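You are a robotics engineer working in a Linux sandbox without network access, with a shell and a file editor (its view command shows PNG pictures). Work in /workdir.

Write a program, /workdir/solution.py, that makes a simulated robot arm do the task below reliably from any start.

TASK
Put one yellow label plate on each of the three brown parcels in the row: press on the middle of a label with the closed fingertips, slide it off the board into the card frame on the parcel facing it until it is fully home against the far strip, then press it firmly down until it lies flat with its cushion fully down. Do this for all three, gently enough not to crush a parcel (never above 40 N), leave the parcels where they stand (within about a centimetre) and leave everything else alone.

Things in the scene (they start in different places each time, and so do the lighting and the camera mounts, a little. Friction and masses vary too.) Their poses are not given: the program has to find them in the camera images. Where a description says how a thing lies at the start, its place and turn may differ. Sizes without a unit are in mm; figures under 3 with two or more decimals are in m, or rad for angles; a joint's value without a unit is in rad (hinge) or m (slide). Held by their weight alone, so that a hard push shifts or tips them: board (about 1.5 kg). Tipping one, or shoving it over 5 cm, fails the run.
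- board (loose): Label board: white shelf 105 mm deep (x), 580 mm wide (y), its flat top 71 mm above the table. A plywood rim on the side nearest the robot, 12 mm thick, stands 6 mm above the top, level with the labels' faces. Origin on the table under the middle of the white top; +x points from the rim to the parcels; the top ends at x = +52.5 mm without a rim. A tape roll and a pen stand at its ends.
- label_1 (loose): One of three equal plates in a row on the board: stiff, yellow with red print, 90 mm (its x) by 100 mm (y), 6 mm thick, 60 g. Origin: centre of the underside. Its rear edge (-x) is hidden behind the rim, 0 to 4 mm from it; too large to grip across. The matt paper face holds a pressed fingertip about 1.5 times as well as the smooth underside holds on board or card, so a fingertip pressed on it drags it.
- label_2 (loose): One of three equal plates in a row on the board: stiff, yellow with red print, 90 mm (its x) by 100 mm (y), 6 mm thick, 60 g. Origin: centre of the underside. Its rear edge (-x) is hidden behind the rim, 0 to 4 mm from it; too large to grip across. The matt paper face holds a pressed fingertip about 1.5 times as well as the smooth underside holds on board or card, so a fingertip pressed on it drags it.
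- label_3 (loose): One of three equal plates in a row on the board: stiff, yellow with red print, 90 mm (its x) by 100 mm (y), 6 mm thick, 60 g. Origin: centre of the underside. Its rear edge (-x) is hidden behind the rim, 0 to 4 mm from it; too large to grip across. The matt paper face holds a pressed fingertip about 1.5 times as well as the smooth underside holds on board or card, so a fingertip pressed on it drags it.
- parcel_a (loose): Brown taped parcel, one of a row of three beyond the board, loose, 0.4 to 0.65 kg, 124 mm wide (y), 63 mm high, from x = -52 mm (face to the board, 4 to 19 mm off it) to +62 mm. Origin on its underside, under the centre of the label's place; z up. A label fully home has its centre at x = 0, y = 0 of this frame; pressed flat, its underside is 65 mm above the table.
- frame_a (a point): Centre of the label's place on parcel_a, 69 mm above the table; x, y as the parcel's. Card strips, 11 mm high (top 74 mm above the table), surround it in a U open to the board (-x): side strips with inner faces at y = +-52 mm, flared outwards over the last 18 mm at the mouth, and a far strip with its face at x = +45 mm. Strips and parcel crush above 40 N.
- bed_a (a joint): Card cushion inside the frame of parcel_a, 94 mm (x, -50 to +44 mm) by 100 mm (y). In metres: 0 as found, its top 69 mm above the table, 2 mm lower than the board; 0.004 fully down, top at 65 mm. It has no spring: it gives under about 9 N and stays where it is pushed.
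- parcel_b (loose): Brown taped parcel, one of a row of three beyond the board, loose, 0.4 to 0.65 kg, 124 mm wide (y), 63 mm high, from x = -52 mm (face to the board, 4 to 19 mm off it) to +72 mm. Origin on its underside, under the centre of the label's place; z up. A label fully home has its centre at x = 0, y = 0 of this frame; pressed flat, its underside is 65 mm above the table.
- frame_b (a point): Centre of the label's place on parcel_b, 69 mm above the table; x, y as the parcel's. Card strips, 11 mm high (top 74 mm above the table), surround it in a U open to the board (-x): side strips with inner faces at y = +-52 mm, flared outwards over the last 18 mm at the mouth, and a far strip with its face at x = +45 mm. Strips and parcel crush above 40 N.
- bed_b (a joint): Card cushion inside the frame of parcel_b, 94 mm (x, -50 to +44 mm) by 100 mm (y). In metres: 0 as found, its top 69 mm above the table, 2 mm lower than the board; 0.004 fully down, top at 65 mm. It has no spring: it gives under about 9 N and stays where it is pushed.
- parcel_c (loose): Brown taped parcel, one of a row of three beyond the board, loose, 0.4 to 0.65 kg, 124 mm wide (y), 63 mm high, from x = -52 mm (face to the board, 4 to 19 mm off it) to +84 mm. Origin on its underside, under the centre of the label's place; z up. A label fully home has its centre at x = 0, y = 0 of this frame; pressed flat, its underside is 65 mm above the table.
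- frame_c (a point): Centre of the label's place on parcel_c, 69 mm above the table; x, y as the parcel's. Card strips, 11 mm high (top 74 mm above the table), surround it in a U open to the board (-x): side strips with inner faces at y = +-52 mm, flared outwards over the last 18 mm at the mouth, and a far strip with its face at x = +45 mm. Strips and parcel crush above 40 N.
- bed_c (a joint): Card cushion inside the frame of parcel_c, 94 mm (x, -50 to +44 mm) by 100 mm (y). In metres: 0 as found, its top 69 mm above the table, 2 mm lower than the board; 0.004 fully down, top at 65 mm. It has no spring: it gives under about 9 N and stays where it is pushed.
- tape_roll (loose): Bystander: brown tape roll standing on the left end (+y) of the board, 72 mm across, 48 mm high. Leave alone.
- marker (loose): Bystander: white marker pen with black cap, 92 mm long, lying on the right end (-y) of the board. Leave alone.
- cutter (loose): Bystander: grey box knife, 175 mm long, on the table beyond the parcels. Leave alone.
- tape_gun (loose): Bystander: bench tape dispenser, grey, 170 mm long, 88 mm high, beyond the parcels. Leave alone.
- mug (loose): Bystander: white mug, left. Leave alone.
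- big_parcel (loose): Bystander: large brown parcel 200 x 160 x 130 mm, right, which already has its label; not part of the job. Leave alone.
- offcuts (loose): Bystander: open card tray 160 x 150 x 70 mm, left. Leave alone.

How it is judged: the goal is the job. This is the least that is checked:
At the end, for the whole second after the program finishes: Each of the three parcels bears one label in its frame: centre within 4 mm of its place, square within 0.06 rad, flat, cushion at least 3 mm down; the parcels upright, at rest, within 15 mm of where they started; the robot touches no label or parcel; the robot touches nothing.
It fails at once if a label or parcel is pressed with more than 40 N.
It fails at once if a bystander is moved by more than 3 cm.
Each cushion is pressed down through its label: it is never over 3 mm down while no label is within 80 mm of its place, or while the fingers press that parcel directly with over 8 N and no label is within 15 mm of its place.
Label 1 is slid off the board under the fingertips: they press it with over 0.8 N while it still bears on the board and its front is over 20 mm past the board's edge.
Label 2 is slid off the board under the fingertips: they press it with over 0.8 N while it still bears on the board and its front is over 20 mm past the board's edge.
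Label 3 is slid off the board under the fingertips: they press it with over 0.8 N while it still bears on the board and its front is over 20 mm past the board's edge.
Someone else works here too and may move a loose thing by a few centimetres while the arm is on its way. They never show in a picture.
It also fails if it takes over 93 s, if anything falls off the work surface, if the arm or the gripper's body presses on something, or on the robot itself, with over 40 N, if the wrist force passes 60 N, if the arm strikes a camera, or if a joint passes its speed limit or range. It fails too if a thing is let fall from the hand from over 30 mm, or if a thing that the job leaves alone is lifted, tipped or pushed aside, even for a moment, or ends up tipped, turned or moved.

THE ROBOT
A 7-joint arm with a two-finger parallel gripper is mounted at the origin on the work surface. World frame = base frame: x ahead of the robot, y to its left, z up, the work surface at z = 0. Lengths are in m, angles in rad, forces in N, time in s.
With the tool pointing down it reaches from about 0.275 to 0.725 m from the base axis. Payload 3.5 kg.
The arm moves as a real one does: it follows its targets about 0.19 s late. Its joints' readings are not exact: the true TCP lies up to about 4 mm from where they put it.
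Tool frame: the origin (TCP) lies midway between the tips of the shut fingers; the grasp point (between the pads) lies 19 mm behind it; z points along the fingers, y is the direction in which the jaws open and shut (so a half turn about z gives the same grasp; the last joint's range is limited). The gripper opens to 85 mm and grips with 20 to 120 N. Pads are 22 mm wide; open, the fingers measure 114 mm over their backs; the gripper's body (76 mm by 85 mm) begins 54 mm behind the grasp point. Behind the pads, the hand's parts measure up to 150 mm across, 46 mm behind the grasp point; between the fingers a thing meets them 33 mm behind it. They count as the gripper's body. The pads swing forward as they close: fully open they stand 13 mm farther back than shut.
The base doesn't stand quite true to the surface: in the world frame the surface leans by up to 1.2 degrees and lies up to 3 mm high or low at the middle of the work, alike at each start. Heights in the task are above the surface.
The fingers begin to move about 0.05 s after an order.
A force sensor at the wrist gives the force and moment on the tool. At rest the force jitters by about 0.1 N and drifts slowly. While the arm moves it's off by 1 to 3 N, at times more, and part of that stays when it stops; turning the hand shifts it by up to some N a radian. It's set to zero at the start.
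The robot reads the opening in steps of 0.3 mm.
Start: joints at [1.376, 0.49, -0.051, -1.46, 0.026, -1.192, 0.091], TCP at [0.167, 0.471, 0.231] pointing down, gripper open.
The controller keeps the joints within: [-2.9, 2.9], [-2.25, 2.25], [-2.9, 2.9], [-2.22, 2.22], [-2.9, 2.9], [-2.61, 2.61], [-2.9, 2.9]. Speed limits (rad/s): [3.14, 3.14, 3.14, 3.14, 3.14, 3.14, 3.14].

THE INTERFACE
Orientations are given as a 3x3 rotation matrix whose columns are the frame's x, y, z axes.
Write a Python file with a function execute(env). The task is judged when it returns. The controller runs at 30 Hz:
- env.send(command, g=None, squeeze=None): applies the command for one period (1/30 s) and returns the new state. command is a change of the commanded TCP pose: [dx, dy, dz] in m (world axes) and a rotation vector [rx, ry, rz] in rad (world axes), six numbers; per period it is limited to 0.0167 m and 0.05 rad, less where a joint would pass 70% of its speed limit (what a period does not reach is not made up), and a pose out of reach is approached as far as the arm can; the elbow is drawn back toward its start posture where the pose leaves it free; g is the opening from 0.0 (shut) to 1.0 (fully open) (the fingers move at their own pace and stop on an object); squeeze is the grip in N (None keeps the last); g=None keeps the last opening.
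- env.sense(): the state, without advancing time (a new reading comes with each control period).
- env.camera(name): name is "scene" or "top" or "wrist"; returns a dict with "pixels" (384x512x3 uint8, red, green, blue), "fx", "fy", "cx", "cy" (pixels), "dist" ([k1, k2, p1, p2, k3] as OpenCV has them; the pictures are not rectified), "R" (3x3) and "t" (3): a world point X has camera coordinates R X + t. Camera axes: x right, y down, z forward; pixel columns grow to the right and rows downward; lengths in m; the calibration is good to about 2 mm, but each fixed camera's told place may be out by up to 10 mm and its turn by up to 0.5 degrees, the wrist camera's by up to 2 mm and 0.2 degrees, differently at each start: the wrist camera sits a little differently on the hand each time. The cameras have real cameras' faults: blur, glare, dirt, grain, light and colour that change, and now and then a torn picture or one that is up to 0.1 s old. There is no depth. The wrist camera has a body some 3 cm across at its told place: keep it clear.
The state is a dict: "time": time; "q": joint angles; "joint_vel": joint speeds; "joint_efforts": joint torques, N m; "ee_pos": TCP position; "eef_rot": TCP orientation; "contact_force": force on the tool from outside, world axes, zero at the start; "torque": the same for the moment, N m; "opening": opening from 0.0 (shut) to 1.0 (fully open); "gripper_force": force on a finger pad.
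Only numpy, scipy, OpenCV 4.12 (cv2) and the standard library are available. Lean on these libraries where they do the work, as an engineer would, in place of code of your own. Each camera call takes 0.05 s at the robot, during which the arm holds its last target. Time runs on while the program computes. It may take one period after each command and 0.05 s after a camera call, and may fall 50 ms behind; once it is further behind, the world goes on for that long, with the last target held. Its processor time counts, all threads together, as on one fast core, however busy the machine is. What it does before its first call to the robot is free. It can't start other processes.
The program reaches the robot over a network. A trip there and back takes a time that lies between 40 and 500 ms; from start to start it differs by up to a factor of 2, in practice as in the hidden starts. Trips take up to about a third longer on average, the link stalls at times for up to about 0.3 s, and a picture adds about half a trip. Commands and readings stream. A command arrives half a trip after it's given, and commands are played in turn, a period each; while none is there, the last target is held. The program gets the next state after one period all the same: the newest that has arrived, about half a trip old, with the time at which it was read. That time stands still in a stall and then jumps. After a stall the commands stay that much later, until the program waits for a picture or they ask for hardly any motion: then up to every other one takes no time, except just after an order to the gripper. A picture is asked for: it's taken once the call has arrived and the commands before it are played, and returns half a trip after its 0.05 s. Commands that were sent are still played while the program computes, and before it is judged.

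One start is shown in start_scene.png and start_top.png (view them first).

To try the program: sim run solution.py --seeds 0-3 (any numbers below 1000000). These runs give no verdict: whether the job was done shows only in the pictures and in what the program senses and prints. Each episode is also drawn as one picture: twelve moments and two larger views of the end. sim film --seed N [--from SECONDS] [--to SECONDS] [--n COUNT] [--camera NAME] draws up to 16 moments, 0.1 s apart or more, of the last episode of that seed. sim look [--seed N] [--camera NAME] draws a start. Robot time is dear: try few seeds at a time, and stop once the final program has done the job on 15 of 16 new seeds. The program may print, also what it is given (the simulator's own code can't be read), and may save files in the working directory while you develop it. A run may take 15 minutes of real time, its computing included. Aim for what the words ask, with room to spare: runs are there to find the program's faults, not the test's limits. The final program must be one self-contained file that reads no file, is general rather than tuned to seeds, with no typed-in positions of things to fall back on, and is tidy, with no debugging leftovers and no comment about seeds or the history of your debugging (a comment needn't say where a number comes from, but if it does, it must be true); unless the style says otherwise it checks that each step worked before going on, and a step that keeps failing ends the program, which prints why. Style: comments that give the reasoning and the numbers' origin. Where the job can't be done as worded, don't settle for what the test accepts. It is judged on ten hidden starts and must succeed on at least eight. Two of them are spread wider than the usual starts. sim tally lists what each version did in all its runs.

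View /workdir/start_scene.png

View /workdir/start_top.png

```bash
cd /workdir; ls -la; sim --help; sim run --help; sim look --help; sim film --help; nproc; python3 -c "import cv2,scipy,numpy;print(cv2.__version__,scipy.__version__,numpy.__version__)"; python3 -c "import matplotlib"
```

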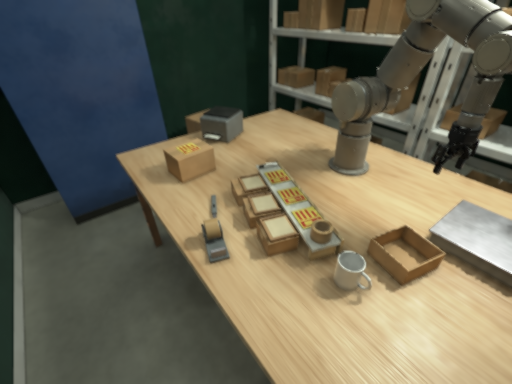

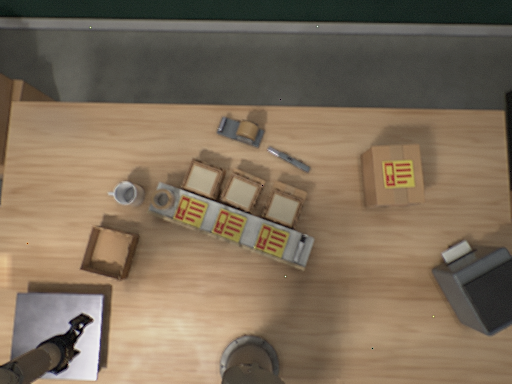

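```text
total 484
drwxr-xr-x  3 agent agent   4096 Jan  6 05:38 .
drwxr-xr-x 23 root  root    4096 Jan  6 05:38 ..
drwxr-xr-x  2 agent agent   4096 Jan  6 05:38 pics
-rw-r--r--  1 agent agent 216283 Jan  1  1970 start_scene.png
-rw-r--r--  1 agent agent 264837 Jan  1  1970 start_top.png
usage: sim [-h] {run,look,film,tally} ...

positional arguments:
  {run,look,film,tally}

options:
  -h, --help            show this help message and exit
usage: sim run [-h] [--seeds SEEDS] [--film] program

positional arguments:
  program

options:
  -h, --help     show this help message and exit
  --seeds SEEDS
  --film
usage: sim look [-h] [--seed SEED] [--camera CAMERA]

options:
  -h, --help       show this help message and exit
  --seed SEED
  --camera CAMERA
usage: sim film [-h] [--seed SEED] [--from START] [--to STOP] [--n N]
                [--camera CAMERA]

options:
  -h, --help       show this help message and exit
  --seed SEED
  --from START
  --to STOP
  --n N
  --camera CAMERA
4
4.12.0 1.16.1 2.3.5
Traceback (most recent call last):
  File "<string>", line 1, in <module>
    import matplotlib
ModuleNotFoundError: No module named 'matplotlib'
```

```bash
cd /workdir; ls pics; for s in 1 2 3 4 5 6; do sim look --seed $s --camera top; done; sim look --seed 1 --camera wrist; sim tally
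```

```text
picture: /workdir/pics/look_1.png
picture: /workdir/pics/look_2.png
picture: /workdir/pics/look_3.png
picture: /workdir/pics/look_4.png
picture: /workdir/pics/look_5.png
picture: /workdir/pics/look_6.png
picture: /workdir/pics/look_7.png
no runs yet
```

```bash
cd /workdir; python3 -c "
import cv2,numpy as np
I=[cv2.imread(f'pics/look_{i}.png') for i in range(1,8)]
print([i.shape for i in I])
cv2.imwrite('m.png',np.vstack([np.hstack(I[:3]),np.hstack(I[3:6])]))"
```

View /workdir/m.png

View /workdir/pics/look_7.png

```text
[(384, 512, 3), (384, 512, 3), (384, 512, 3), (384, 512, 3), (384, 512, 3), (384, 512, 3), (384, 512, 3)]
```

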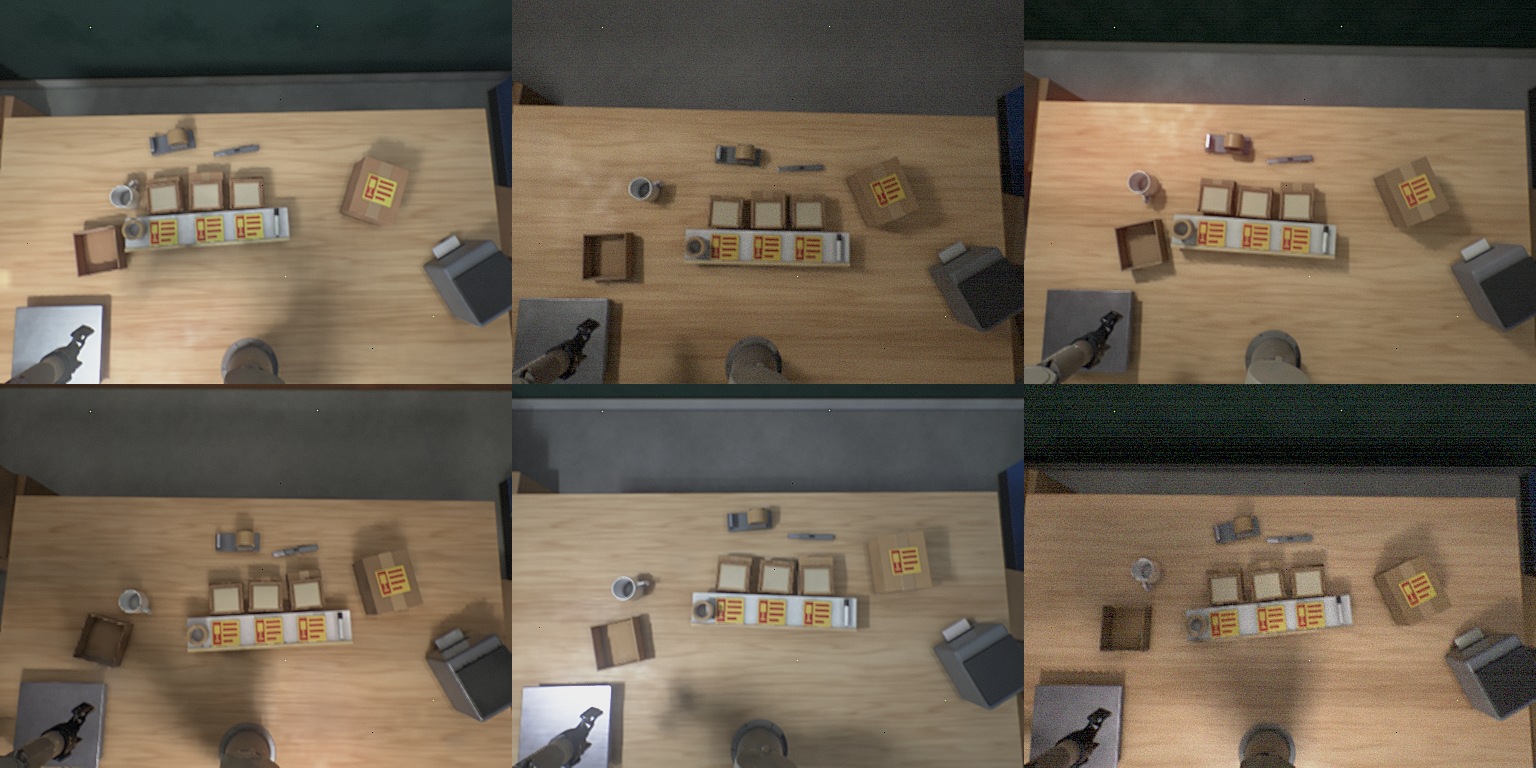

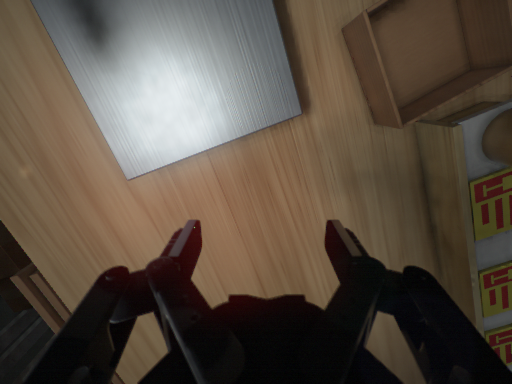

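```bash
cd /workdir; mkdir -p d; cat > p0.py <<'E'
import numpy as np, pickle,time
np.set_printoptions(precision=4,suppress=True)
def execute(env):
    s=env.sense(); print(s)
    out={}
    for n in ("top","scene","wrist"):
        c=env.camera(n); out[n]=c
        print(n,{k:v for k,v in c.items() if k!="pixels"}, env.sense()["time"])
        R=np.array(c["R"]);t=np.array(c["t"]); print("pos",-R.T@t)
    E=np.array(s["eef_rot"]); print("cam in tool",E.T@(-R.T@t-s["ee_pos"]),"\n",E.T@R.T)
    for i in range(50):
        s=env.send([0,0,0.003 if i<15 else 0,0,0,0],g=0.0); print(i,round(s["time"],3),s["ee_pos"],s["contact_force"],s["opening"])
E
sim run p0.py --seeds 1
```

```text
seed 1: ran (3.8 s)
  peaks (forces smoothed over 0.04 s; joint_speed as a share of its limit): {'wrist_N': 0.88, 'joint_speed': 0.08}
  printed:
    {'time': 0.0, 'q': array([ 1.3766,  0.4976, -0.0489, -1.4603,  0.0267, -1.1923,  0.0911]), 'joint_vel': array([0.0004, 0.0017, 0.0034, 0.    , 0.0015, 0.0015, 0.0004]), 'joint_efforts': array([ -1.0275, -63.6826,  -7.4377,  27.5854,  -1.9883,  -0.0277,
             0.0252]), 'ee_pos': array([0.1652, 0.471 , 0.2272]), 'eef_rot': array([[ 0.332 ,  0.9433, -0.0034],
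           [ 0.9433, -0.332 , -0.0074],
           [-0.0081, -0.0007, -1.    ]]), 'contact_force': array([0., 0., 0.]), 'torque': array([ 0.0052, -0.0118,  0.0035]), 'gripper_force': 0.0, 'opening': 0.9993442622950818}
    top {'fx': 330.00533333333334, 'fy': 330.00533333333334, 'cx': 255.5, 'cy': 191.5, 'dist': array([-0.,  0.,  0.,  0.,  0.]), 'R': array([[-0.0202, -0.9998,  0.0078],
           [-0.9931,  0.0192, -0.1158],
           [ 0.1156, -0.01  , -0.9932]]), 't': array([-0.0086,  0.6216,  1.1874])} 0.175
    pos [ 0.4798 -0.0086  1.2514]
    scene {'fx': 265.70666666666665, 'fy': 265.70666666666665, 'cx': 255.5, 'cy': 191.5, 'dist': array([0.0016, 0.    , 0.    , 0.    , 0.    ]), 'R': array([[-0.8178,  0.5754,  0.0068],
           [ 0.3382,  0.4902, -0.8033],
           [-0.4655, -0.6547, -0.5956]]), 't': array([ 0.5132, -0.1524,  1.3677])} 0.4167
    pos [1.108  0.6748 0.6887]
    wrist {'fx': 215.808, 'fy': 230.84799999999998, 'cx': 257.74, 'cy': 173.57999999999998, 'dist': array([0., 0., 0., 0., 0.]), 'R': array([[ 0.943 , -0.3329, -0.0007],
           [-0.3147, -0.8919,  0.3249],
           [-0.1087, -0.3061, -0.9458]]), 't': array([0.006 , 0.4323, 0.5382])} 0.6833
    pos [0.1889 0.5523 0.3685]
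    cam in tool [ 0.0834 -0.0048 -0.142 ] 
     [[-0.001  -0.9484 -0.3172]
     [ 1.     -0.001  -0.0003]
     [-0.     -0.3172  0.9484]]
    0 0.717 [0.1652 0.471  0.2272] [0.0049 0.0365 0.0915] 0.9993442622950818
    1 0.758 [0.1652 0.471  0.2272] [-0.2142  0.2069  0.015 ] 0.9993442622950818
    2 0.792 [0.1652 0.471  0.2272] [-0.0328  0.2165  0.0669] 0.9993442622950818
    3 0.825 [0.1652 0.471  0.2272] [-0.05   -0.0085  0.0685] 0.9993442622950818
    4 0.85 [0.1652 0.471  0.2272] [-0.0826  0.1014  0.2483] 0.9993442622950818
    5 0.883 [0.1652 0.471  0.2272] [-0.0302 -0.0708 -0.5734] 0.983606557377049
    6 0.917 [0.1653 0.4712 0.2274] [-0.0454  0.2358 -0.3577] 0.9363934426229508
    7 0.942 [0.1652 0.4711 0.2278] [-0.1411  0.8326 -0.6935] 0.8970491803278687
    8 0.992 [0.165  0.4706 0.2298] [ 0.0724 -0.347  -0.9304] 0.8183606557377048
    9 1.025 [0.165  0.4706 0.2323] [-0.8498 -0.2425 -0.7324] 0.76327868852459
    10 1.05 [0.1653 0.4707 0.2347] [-1.1325 -0.2329  0.7196] 0.7199999999999999
    11 1.083 [0.1658 0.4709 0.238 ] [-1.0025  0.2925  0.443 ] 0.660983606557377
    12 1.125 [0.1663 0.4713 0.2423] [-0.3123  0.0188 -0.2622] 0.5901639344262295
    13 1.158 [0.1664 0.4716 0.2455] [-0.9071 -0.5613 -1.2336] 0.5311475409836065
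    14 1.192 [0.1664 0.4717 0.2486] [-0.4352  0.1414 -0.6001] 0.4681967213114754
    15 1.225 [0.1663 0.4717 0.2516] [-0.7149  0.1921  0.2012] 0.4091803278688524
    16 1.242 [0.1663 0.4717 0.253 ] [-0.3279  0.0253 -0.0486] 0.3777049180327869
    17 1.258 [0.1663 0.4717 0.2545] [ 0.075   0.8679 -0.1832] 0.34622950819672127
    18 1.292 [0.1664 0.4717 0.2573] [-0.0535 -0.0344  1.123 ] 0.28327868852459015
    19 1.358 [0.1664 0.4716 0.2629] [0.6597 0.0326 0.2706] 0.15737704918032785
    20 1.392 [0.1665 0.4715 0.2658] [ 0.9462  0.454  -0.3237] 0.0983606557377049
    21 1.417 [0.1665 0.4716 0.268 ] [ 0.8296 -0.1231  0.0641] 0.05508196721311475
    22 1.45 [0.1667 0.4718 0.2706] [1.2446 0.7944 0.0199] 0.007868852459016393
    23 1.467 [0.1667 0.472  0.2717] [ 0.4474  0.8979 -0.1213] 0.003934426229508197
    24 1.525 [0.1668 0.4722 0.2742] [0.273  0.16   0.7958] 0.0
    25 1.558 [0.1668 0.472  0.2749] [-0.1355  0.2243  0.4491] 0.0
    26 1.592 [0.1667 0.4718 0.2752] [-0.2209  0.7218 -0.0213] 0.0
    27 1.625 [0.1666 0.4715 0.2753] [-0.029   0.3849 -0.145 ] 0.0
    28 1.658 [0.1666 0.4713 0.2753] [ 0.1413  0.3695 -0.3372] 0.0
    29 1.683 [0.1665 0.4712 0.2754] [ 0.0199  0.0345 -0.0345] 0.0
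    30 1.717 [0.1665 0.4712 0.2754] [ 0.0726  0.0279 -0.0457] 0.0
    31 1.758 [0.1665 0.4712 0.2756] [-0.1552  0.01   -0.0399] 0.0
    32 1.792 [0.1666 0.4712 0.2757] [-0.2504  0.3396  0.1228] 0.0
    33 1.825 [0.1666 0.4713 0.2758] [0.0276 0.3074 0.1235] 0.0
    34 1.858 [0.1666 0.4713 0.2759] [0.0213 0.228  0.3578] 0.0
    35 1.883 [0.1666 0.4713 0.276 ] [-0.2015  0.2583  0.22  ] 0.0
    36 1.925 [0.1666 0.4713 0.276 ] [ 0.0996 -0.0901  0.058 ] 0.0
    37 1.95 [0.1666 0.4713 0.2761] [ 0.2559  0.2042 -0.0884] 0.0
    38 1.983 [0.1666 0.4713 0.2761] [0.0191 0.1039 0.0565] 0.0
    39 2.017 [0.1666 0.4713 0.2761] [0.0537 0.1927 0.0838] 0.0
    40 2.05 [0.1666 0.4713 0.2762] [0.1076 0.2874 0.2045] 0.0
    41 2.092 [0.1666 0.4714 0.2762] [ 0.0853  0.1149 -0.0859] 0.0
    42 2.125 [0.1666 0.4714 0.2762] [0.1286 0.0733 0.0592] 0.0
    43 2.15 [0.1666 0.4714 0.2762] [ 0.0041  0.1727 -0.036 ] 0.0
    44 2.183 [0.1666 0.4714 0.2762] [ 0.0418  0.2622 -0.1974] 0.0
    45 2.225 [0.1666 0.4714 0.2762] [0.3133 0.2173 0.0973] 0.0
    46 2.258 [0.1666 0.4714 0.2762] [0.0411 0.1894 0.1739] 0.0
    47 2.283 [0.1666 0.4714 0.2763] [0.2684 0.1472 0.0142] 0.0
    48 2.317 [0.1666 0.4714 0.2763] [0.2185 0.2828 0.0653] 0.0
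    49 2.35 [0.1666 0.4714 0.2763] [ 0.0648  0.0577 -0.0356] 0.0
seed 1 drawn, picture: /workdir/pics/film_1_1.png
1 run
```

```bash
cd /workdir; for s in $(seq 7 40); do f=$(sim look --seed $s --camera top | sed 's/picture: //'); cp $f d/top_$s.png; done; for s in 1 2 3 4 5 6; do cp pics/look_$s.png d/top_$s.png; done; cp start_top.png d/top_0.png
python3 -c "
import cv2,numpy as np
I=[cv2.imread(f'd/top_{i}.png')[90:320,70:450] for i in range(7,37)]
cv2.imwrite('m.png',np.vstack([np.hstack(I[k:k+5]) for k in range(0,30,5)]))
def y(i):
    f=cv2.GaussianBlur(i.astype('f4'),(0,0),0.8)+8
    b,g,r=np.log(f).transpose(2,0,1)
    return np.clip(((g-b)-(r-g))*200+60,0,255).astype('u1')
I=[y(i) for i in I]
cv2.imwrite('m2.png',np.vstack([np.hstack(I[k:k+5]) for k in range(0,30,5)]))"
```

View /workdir/m.png

View /workdir/m2.png

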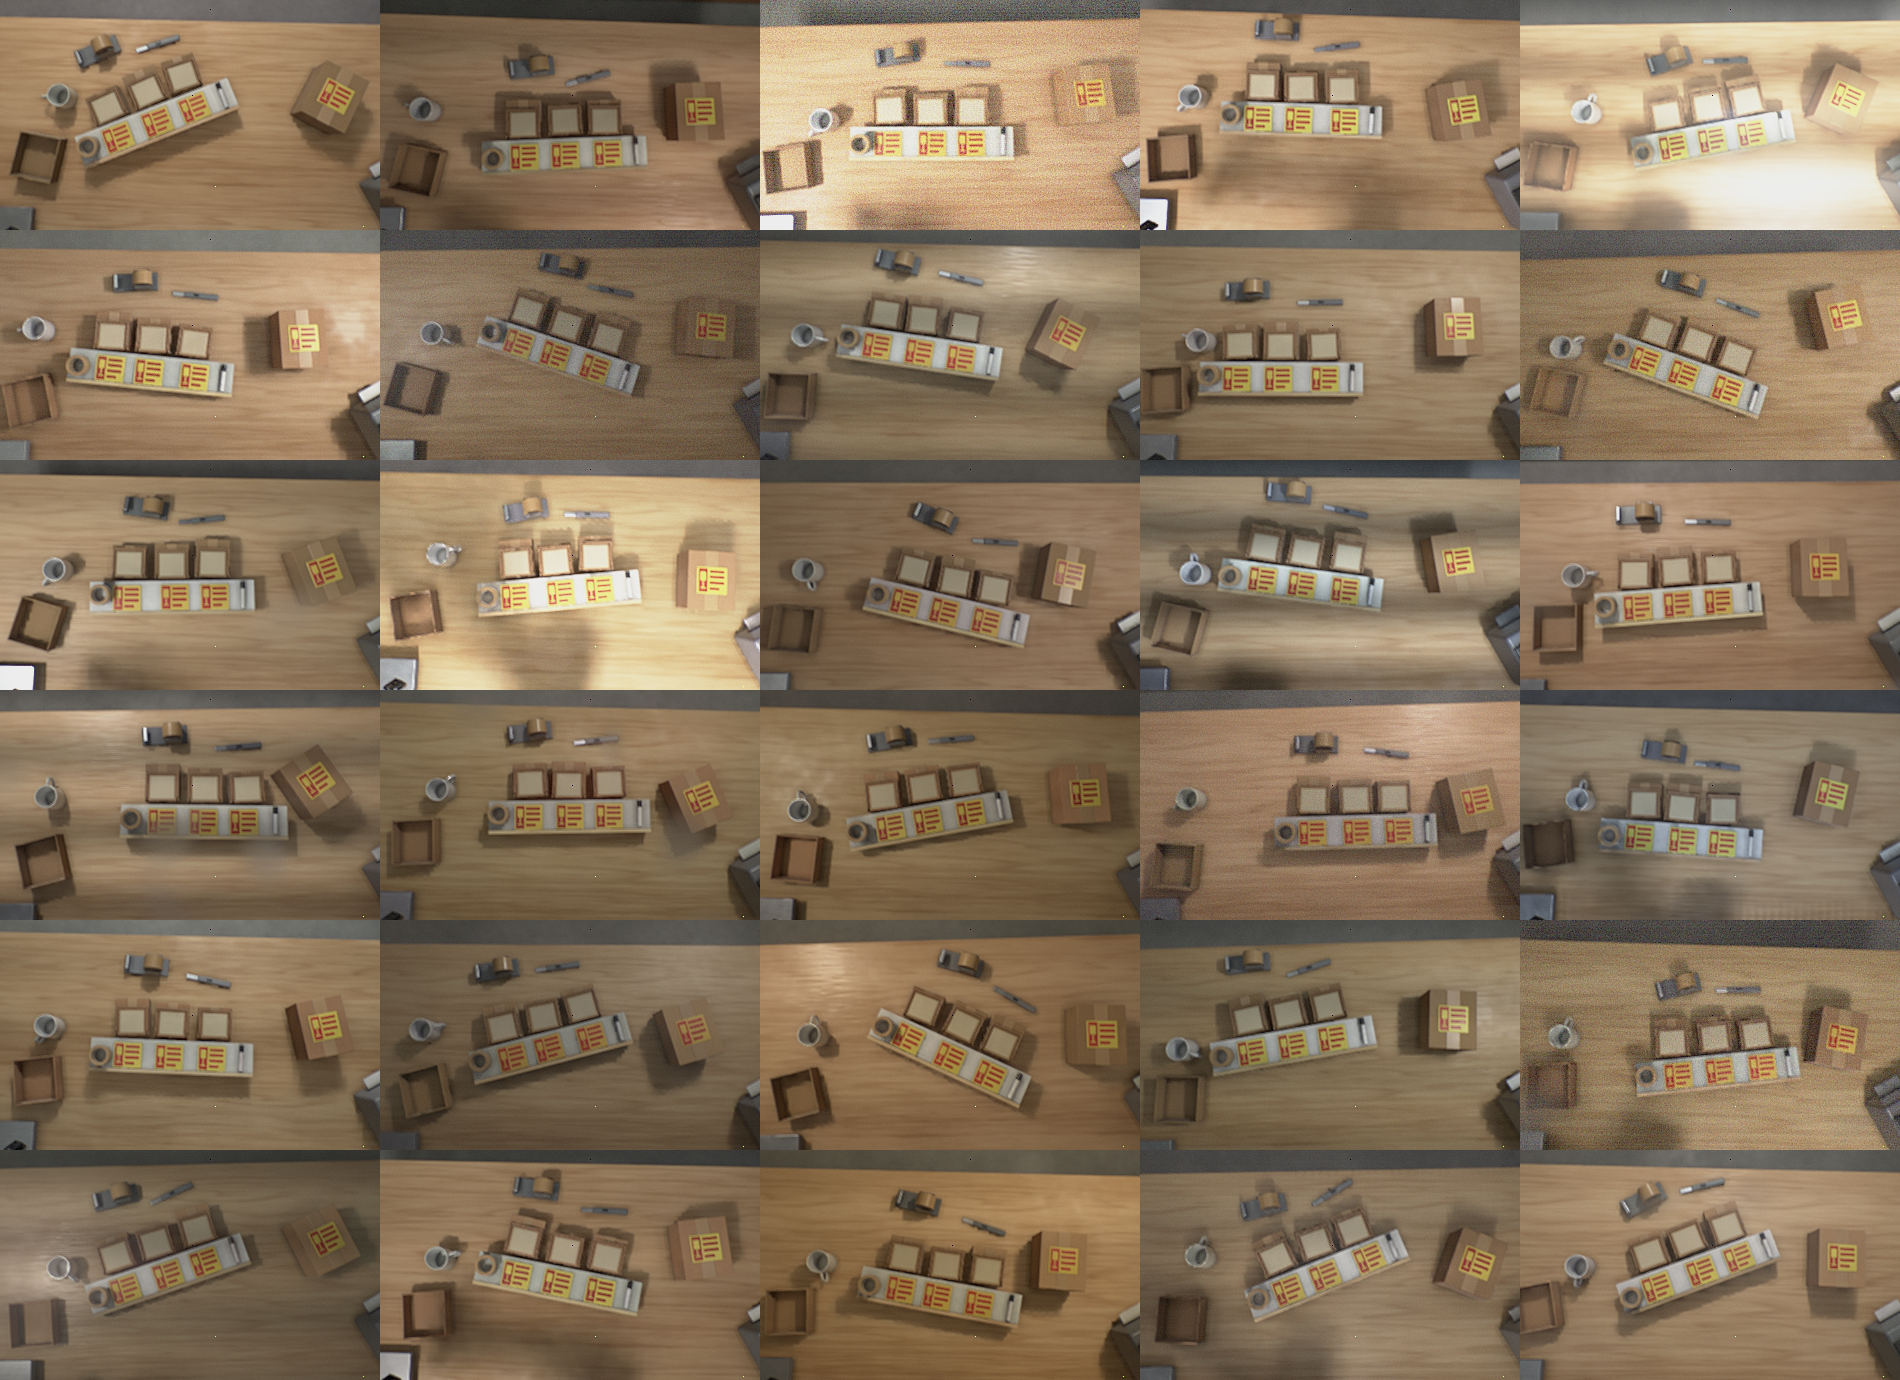

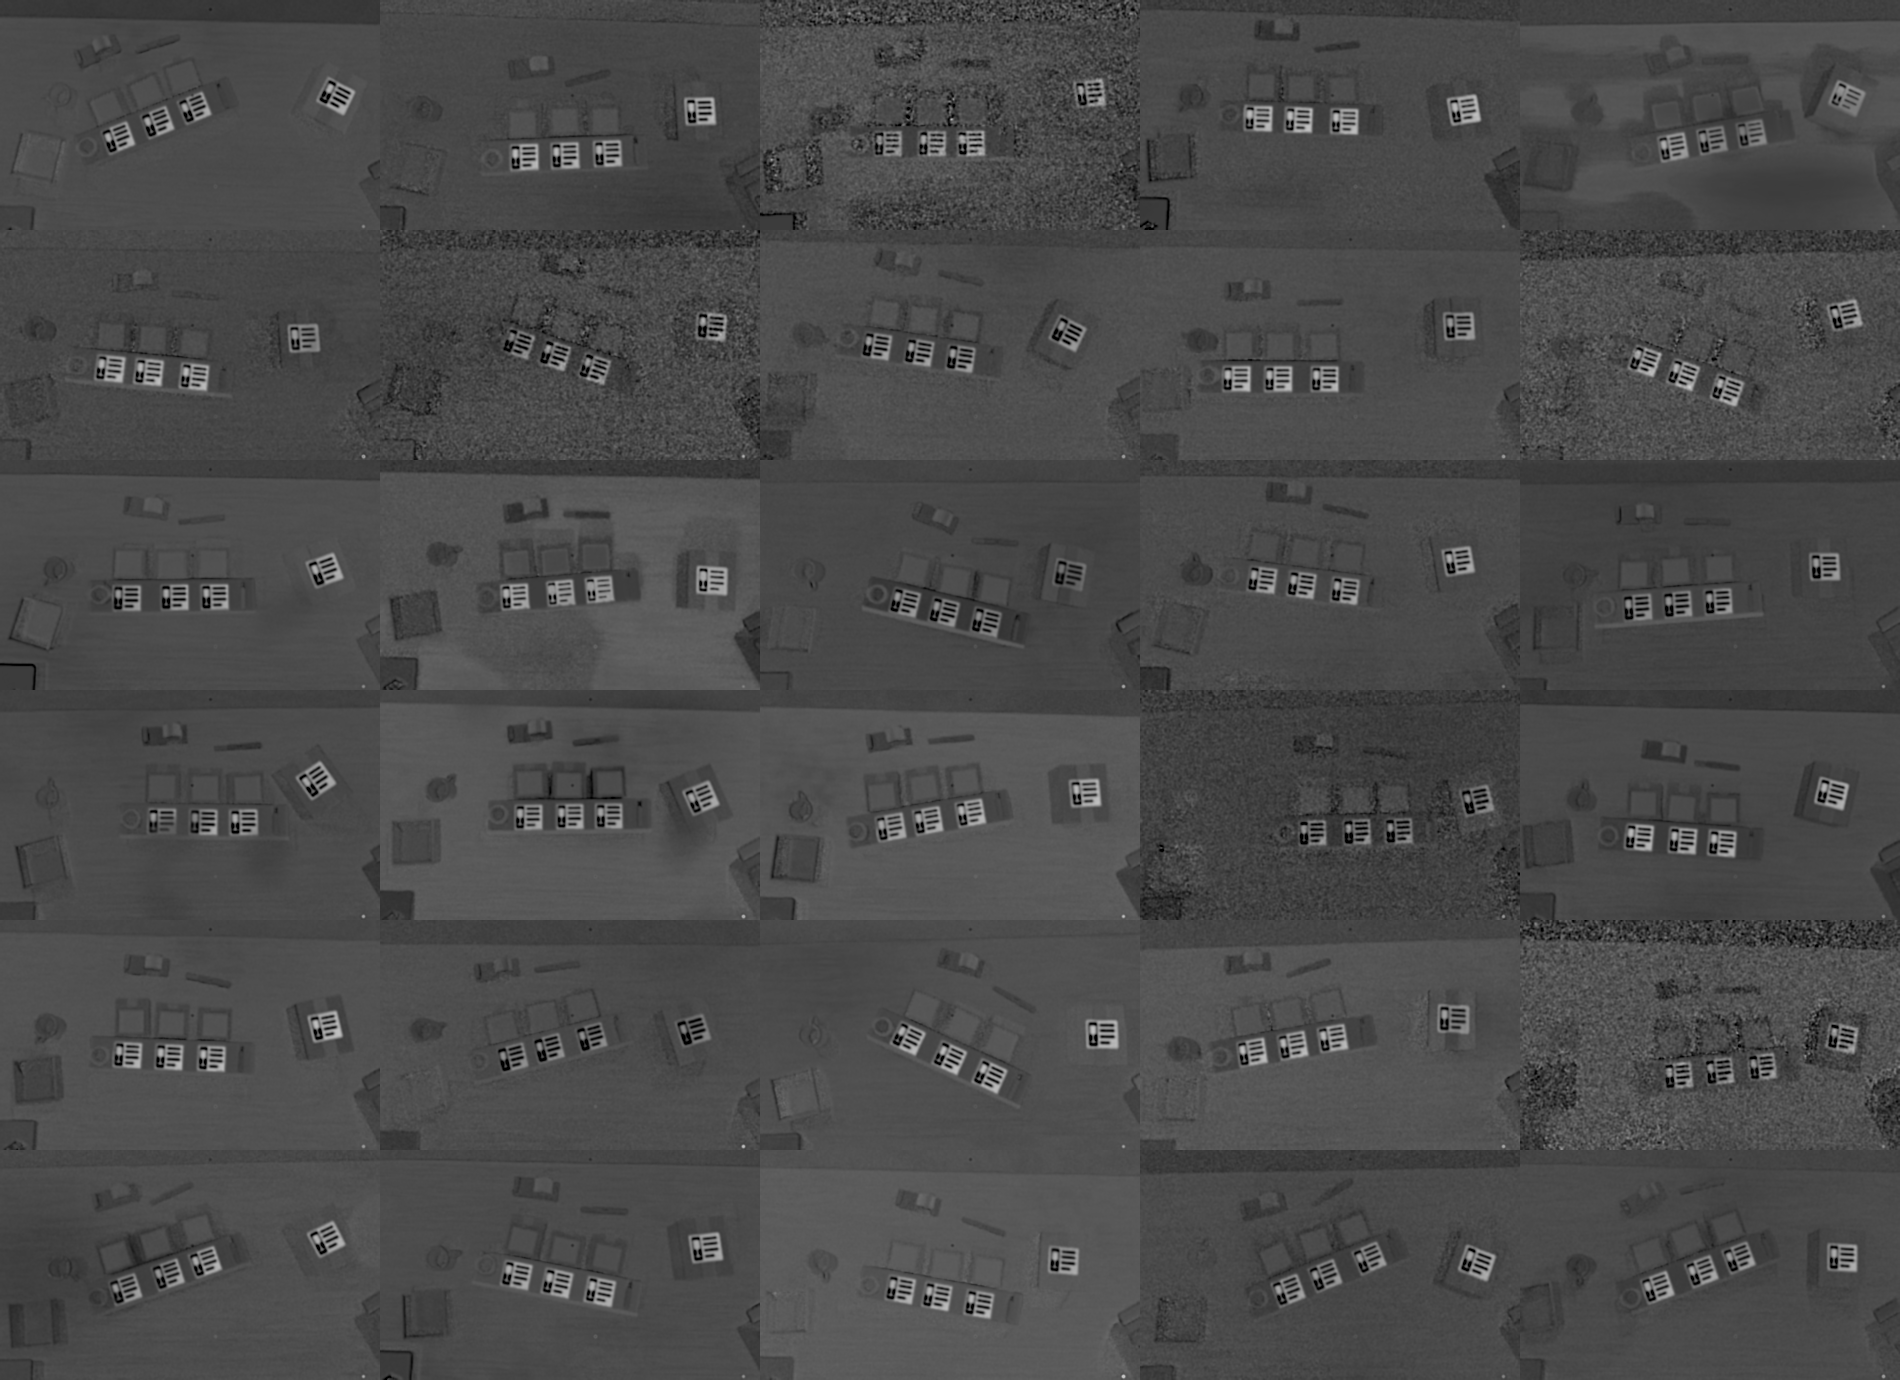

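```bash
cd /workdir; cat > p1.py <<'E'
import numpy as np, pickle, cv2, itertools
from scipy.spatial.transform import Rotation as Rot
from scipy import ndimage
np.set_printoptions(precision=4,suppress=True,linewidth=200)
def back(c,uv,z):
    K=np.array([[c['fx'],0,c['cx']],[0,c['fy'],c['cy']],[0,0,1]])
    n=cv2.undistortPoints(np.array(uv,float).reshape(-1,1,2),K,c['dist']).reshape(-1,2)
    d=np.c_[n,np.ones(len(n))]@c['R'];o=-c['R'].T@c['t']
    return o+d*((z-o[2])/d[:,2])[:,None]
def down(a): return np.array([[np.cos(a),np.sin(a),0],[np.sin(a),-np.cos(a),0],[0,0,-1]])
def execute(env):
    log=[];pics=[]
    c=env.camera('top');pics.append(('top',c,env.sense()))
    r,g,b=np.log(cv2.GaussianBlur(c['pixels'].astype('f4'),(0,0),1)+8).transpose(2,0,1)
    y=2*g-r-b;y=cv2.GaussianBlur(np.minimum(np.abs(y-np.median(y)),.4),(0,0),8)
    pk=np.argwhere(y==ndimage.maximum_filter(y,25));P=back(c,pk[:,::-1],.077)
    k=[i for i in np.argsort(-y[tuple(pk.T)]) if .25<P[i,0]<.7 and abs(P[i,1])<.42][:3]
    P=P[k];P=P[np.argsort(-P[:,1])];print(P)
    d=P[0]-P[2];a=np.arctan2(-d[0],d[1]);u=np.array([np.cos(a),np.sin(a),0]);Z=np.array([0,0,1.])
    s=env.sense();S=dict(p=s['ee_pos'].copy(),R=s['eef_rot'].copy(),tag='')
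    def step(dp,dr=np.zeros(3)):
        s=env.send(np.r_[dp,dr],g=0.);S['p']=S['p']+dp;S['R']=Rot.from_rotvec(dr).as_matrix()@S['R']
        log.append((S['tag'],S['p'].copy(),s));return s
    def move(p,R,T):
        dp=p-S['p'];dr=Rot.from_matrix(R@S['R'].T).as_rotvec();t=np.linspace(0,1,int(T*30)+1)
        for w in np.diff(10*t**3-15*t**4+6*t**5): step(dp*w,dr*w)
    def hold(T):
        for i in range(int(T*30)): s=step(np.zeros(3))
        return s
    def pic(t): pics.append((t,env.camera('wrist'),env.sense()))
    for i in range(3):
        S['tag']='look';move(P[i]+u*.02+Z*.13,down(a),2.5 if i==0 else 1.2);s=hold(1);pic('look');print(S['p'],s['ee_pos'],s['contact_force'])
    S['tag']='near';move(P[1]+Z*.015,down(a),1.5);s=hold(1);pic('near');f0=s['contact_force']
    S['tag']='desc'
    for i in range(300):
        s=step(-Z*.004/30)
        if s['contact_force'][2]-f0[2]>2:break
    S['tag']='hold';hold(2);pic('touch')
    S['tag']='step';step(-Z*.0005);hold(1.5)
    S['tag']='step2';step(Z*.0005);s=hold(1.5)
    S['tag']='slide'
    for i in range(200):
        f=s['contact_force'][2]-f0[2]
        s=step(u*.015/30+Z*np.clip((f-4)*.0003,-.002,.004)/30)
    S['tag']='hold';hold(1);pic('slid')
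    S['tag']='up';move(S['p']+Z*.1-u*.03,down(a),1);hold(1);pic('after')
    pickle.dump((log,pics,a,f0),open('d/p1.pkl','wb'))
E
sim run p1.py --seeds 1
cat > plot.py <<'E'
import numpy as np,cv2
def plot(t,rows,tags=None,fn='m2.png',W=1700,H=220):
    out=[]
    for name,Y in rows:
        Y=np.array(Y).reshape(len(t),-1);im=np.full((H,W,3),255,'u1');lo,hi=np.nanmin(Y),np.nanmax(Y)+1e-9
        X=lambda t:50+(t-t0)/(t1-t0)*(W-60);t0,t1=t[0],t[-1];V=lambda y:H-10-(y-lo)/(hi-lo)*(H-25)
        st=10**np.floor(np.log10((hi-lo)/2));st*=1 if (hi-lo)/st<10 else 2
        for v in np.arange(np.ceil(lo/st)*st,hi,st):
            cv2.line(im,(50,int(V(v))),(W,int(V(v))),(220,)*3);cv2.putText(im,f'{round(v,4):g}',(2,int(V(v))+4),0,.4,(0,0,0))
        for v in np.arange(np.ceil(t0),t1):
            cv2.line(im,(int(X(v)),0),(int(X(v)),H),(235,)*3);cv2.putText(im,f'{v:g}',(int(X(v)),H-1),0,.3,(0,0,0))
        if tags:
            for i in range(1,len(t)):
                if tags[i]!=tags[i-1]: cv2.line(im,(int(X(t[i])),0),(int(X(t[i])),H),(150,)*3);cv2.putText(im,tags[i],(int(X(t[i])),24),0,.35,(0,0,0))
        for k in range(Y.shape[1]): cv2.polylines(im,[np.c_[X(t),V(Y[:,k])].astype('i4')],False,[(0,0,220),(0,160,0),(220,0,0),(0,0,0)][k%4],1,cv2.LINE_AA)
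        cv2.putText(im,name,(55,12),0,.45,(0,0,0));out.append(im)
    out=np.vstack(out)
    if fn: cv2.imwrite(fn,out)
    return out
E
python3 -c "
import pickle,cv2,numpy as np
from plot import plot
log,pics,a,f0=pickle.load(open('d/p1.pkl','rb'))
I=[p[1]['pixels'][:,:,::-1] for p in pics]
cv2.imwrite('m.png',np.vstack([np.hstack(I[:4]),np.hstack(I[4:8])]))
L=[l for l in log if l[0] not in('look','near','up')]
t=np.arange(len(L))/30;c=np.array([l[1] for l in L])*1e3;p=np.array([l[2]['ee_pos'] for l in L])*1e3;f=np.array([l[2]['contact_force'] for l in L])-f0
plot(t,[('z',np.c_[c[:,2],p[:,2]]),('f',f),('err',p-c),('tq',[l[2]['torque'] for l in L])],[l[0] for l in L],H=270)"
```

View /workdir/m.png

View /workdir/m2.png

```text
seed 1: ran (33.26 s)
  peaks (forces smoothed over 0.04 s; joint_speed as a share of its limit): {'wrist_N': 29.25, 'joint_speed': 0.16}
  printed:
    [[ 0.4755  0.3013  0.077 ]
     [ 0.4826  0.1359  0.077 ]
     [ 0.4869 -0.0019  0.077 ]]
    [0.4955 0.3021 0.207 ] [0.4969 0.3025 0.2111] [-3.6834  0.191  -0.0522]
    [0.5026 0.1366 0.207 ] [0.504  0.1371 0.2111] [-3.7892  0.0031  0.1457]
    [ 0.5069 -0.0012  0.207 ] [ 0.5083 -0.0007  0.2111] [-3.6165  0.074   0.1736]
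seed 1 drawn, picture: /workdir/pics/film_2_1.png
1 run
```

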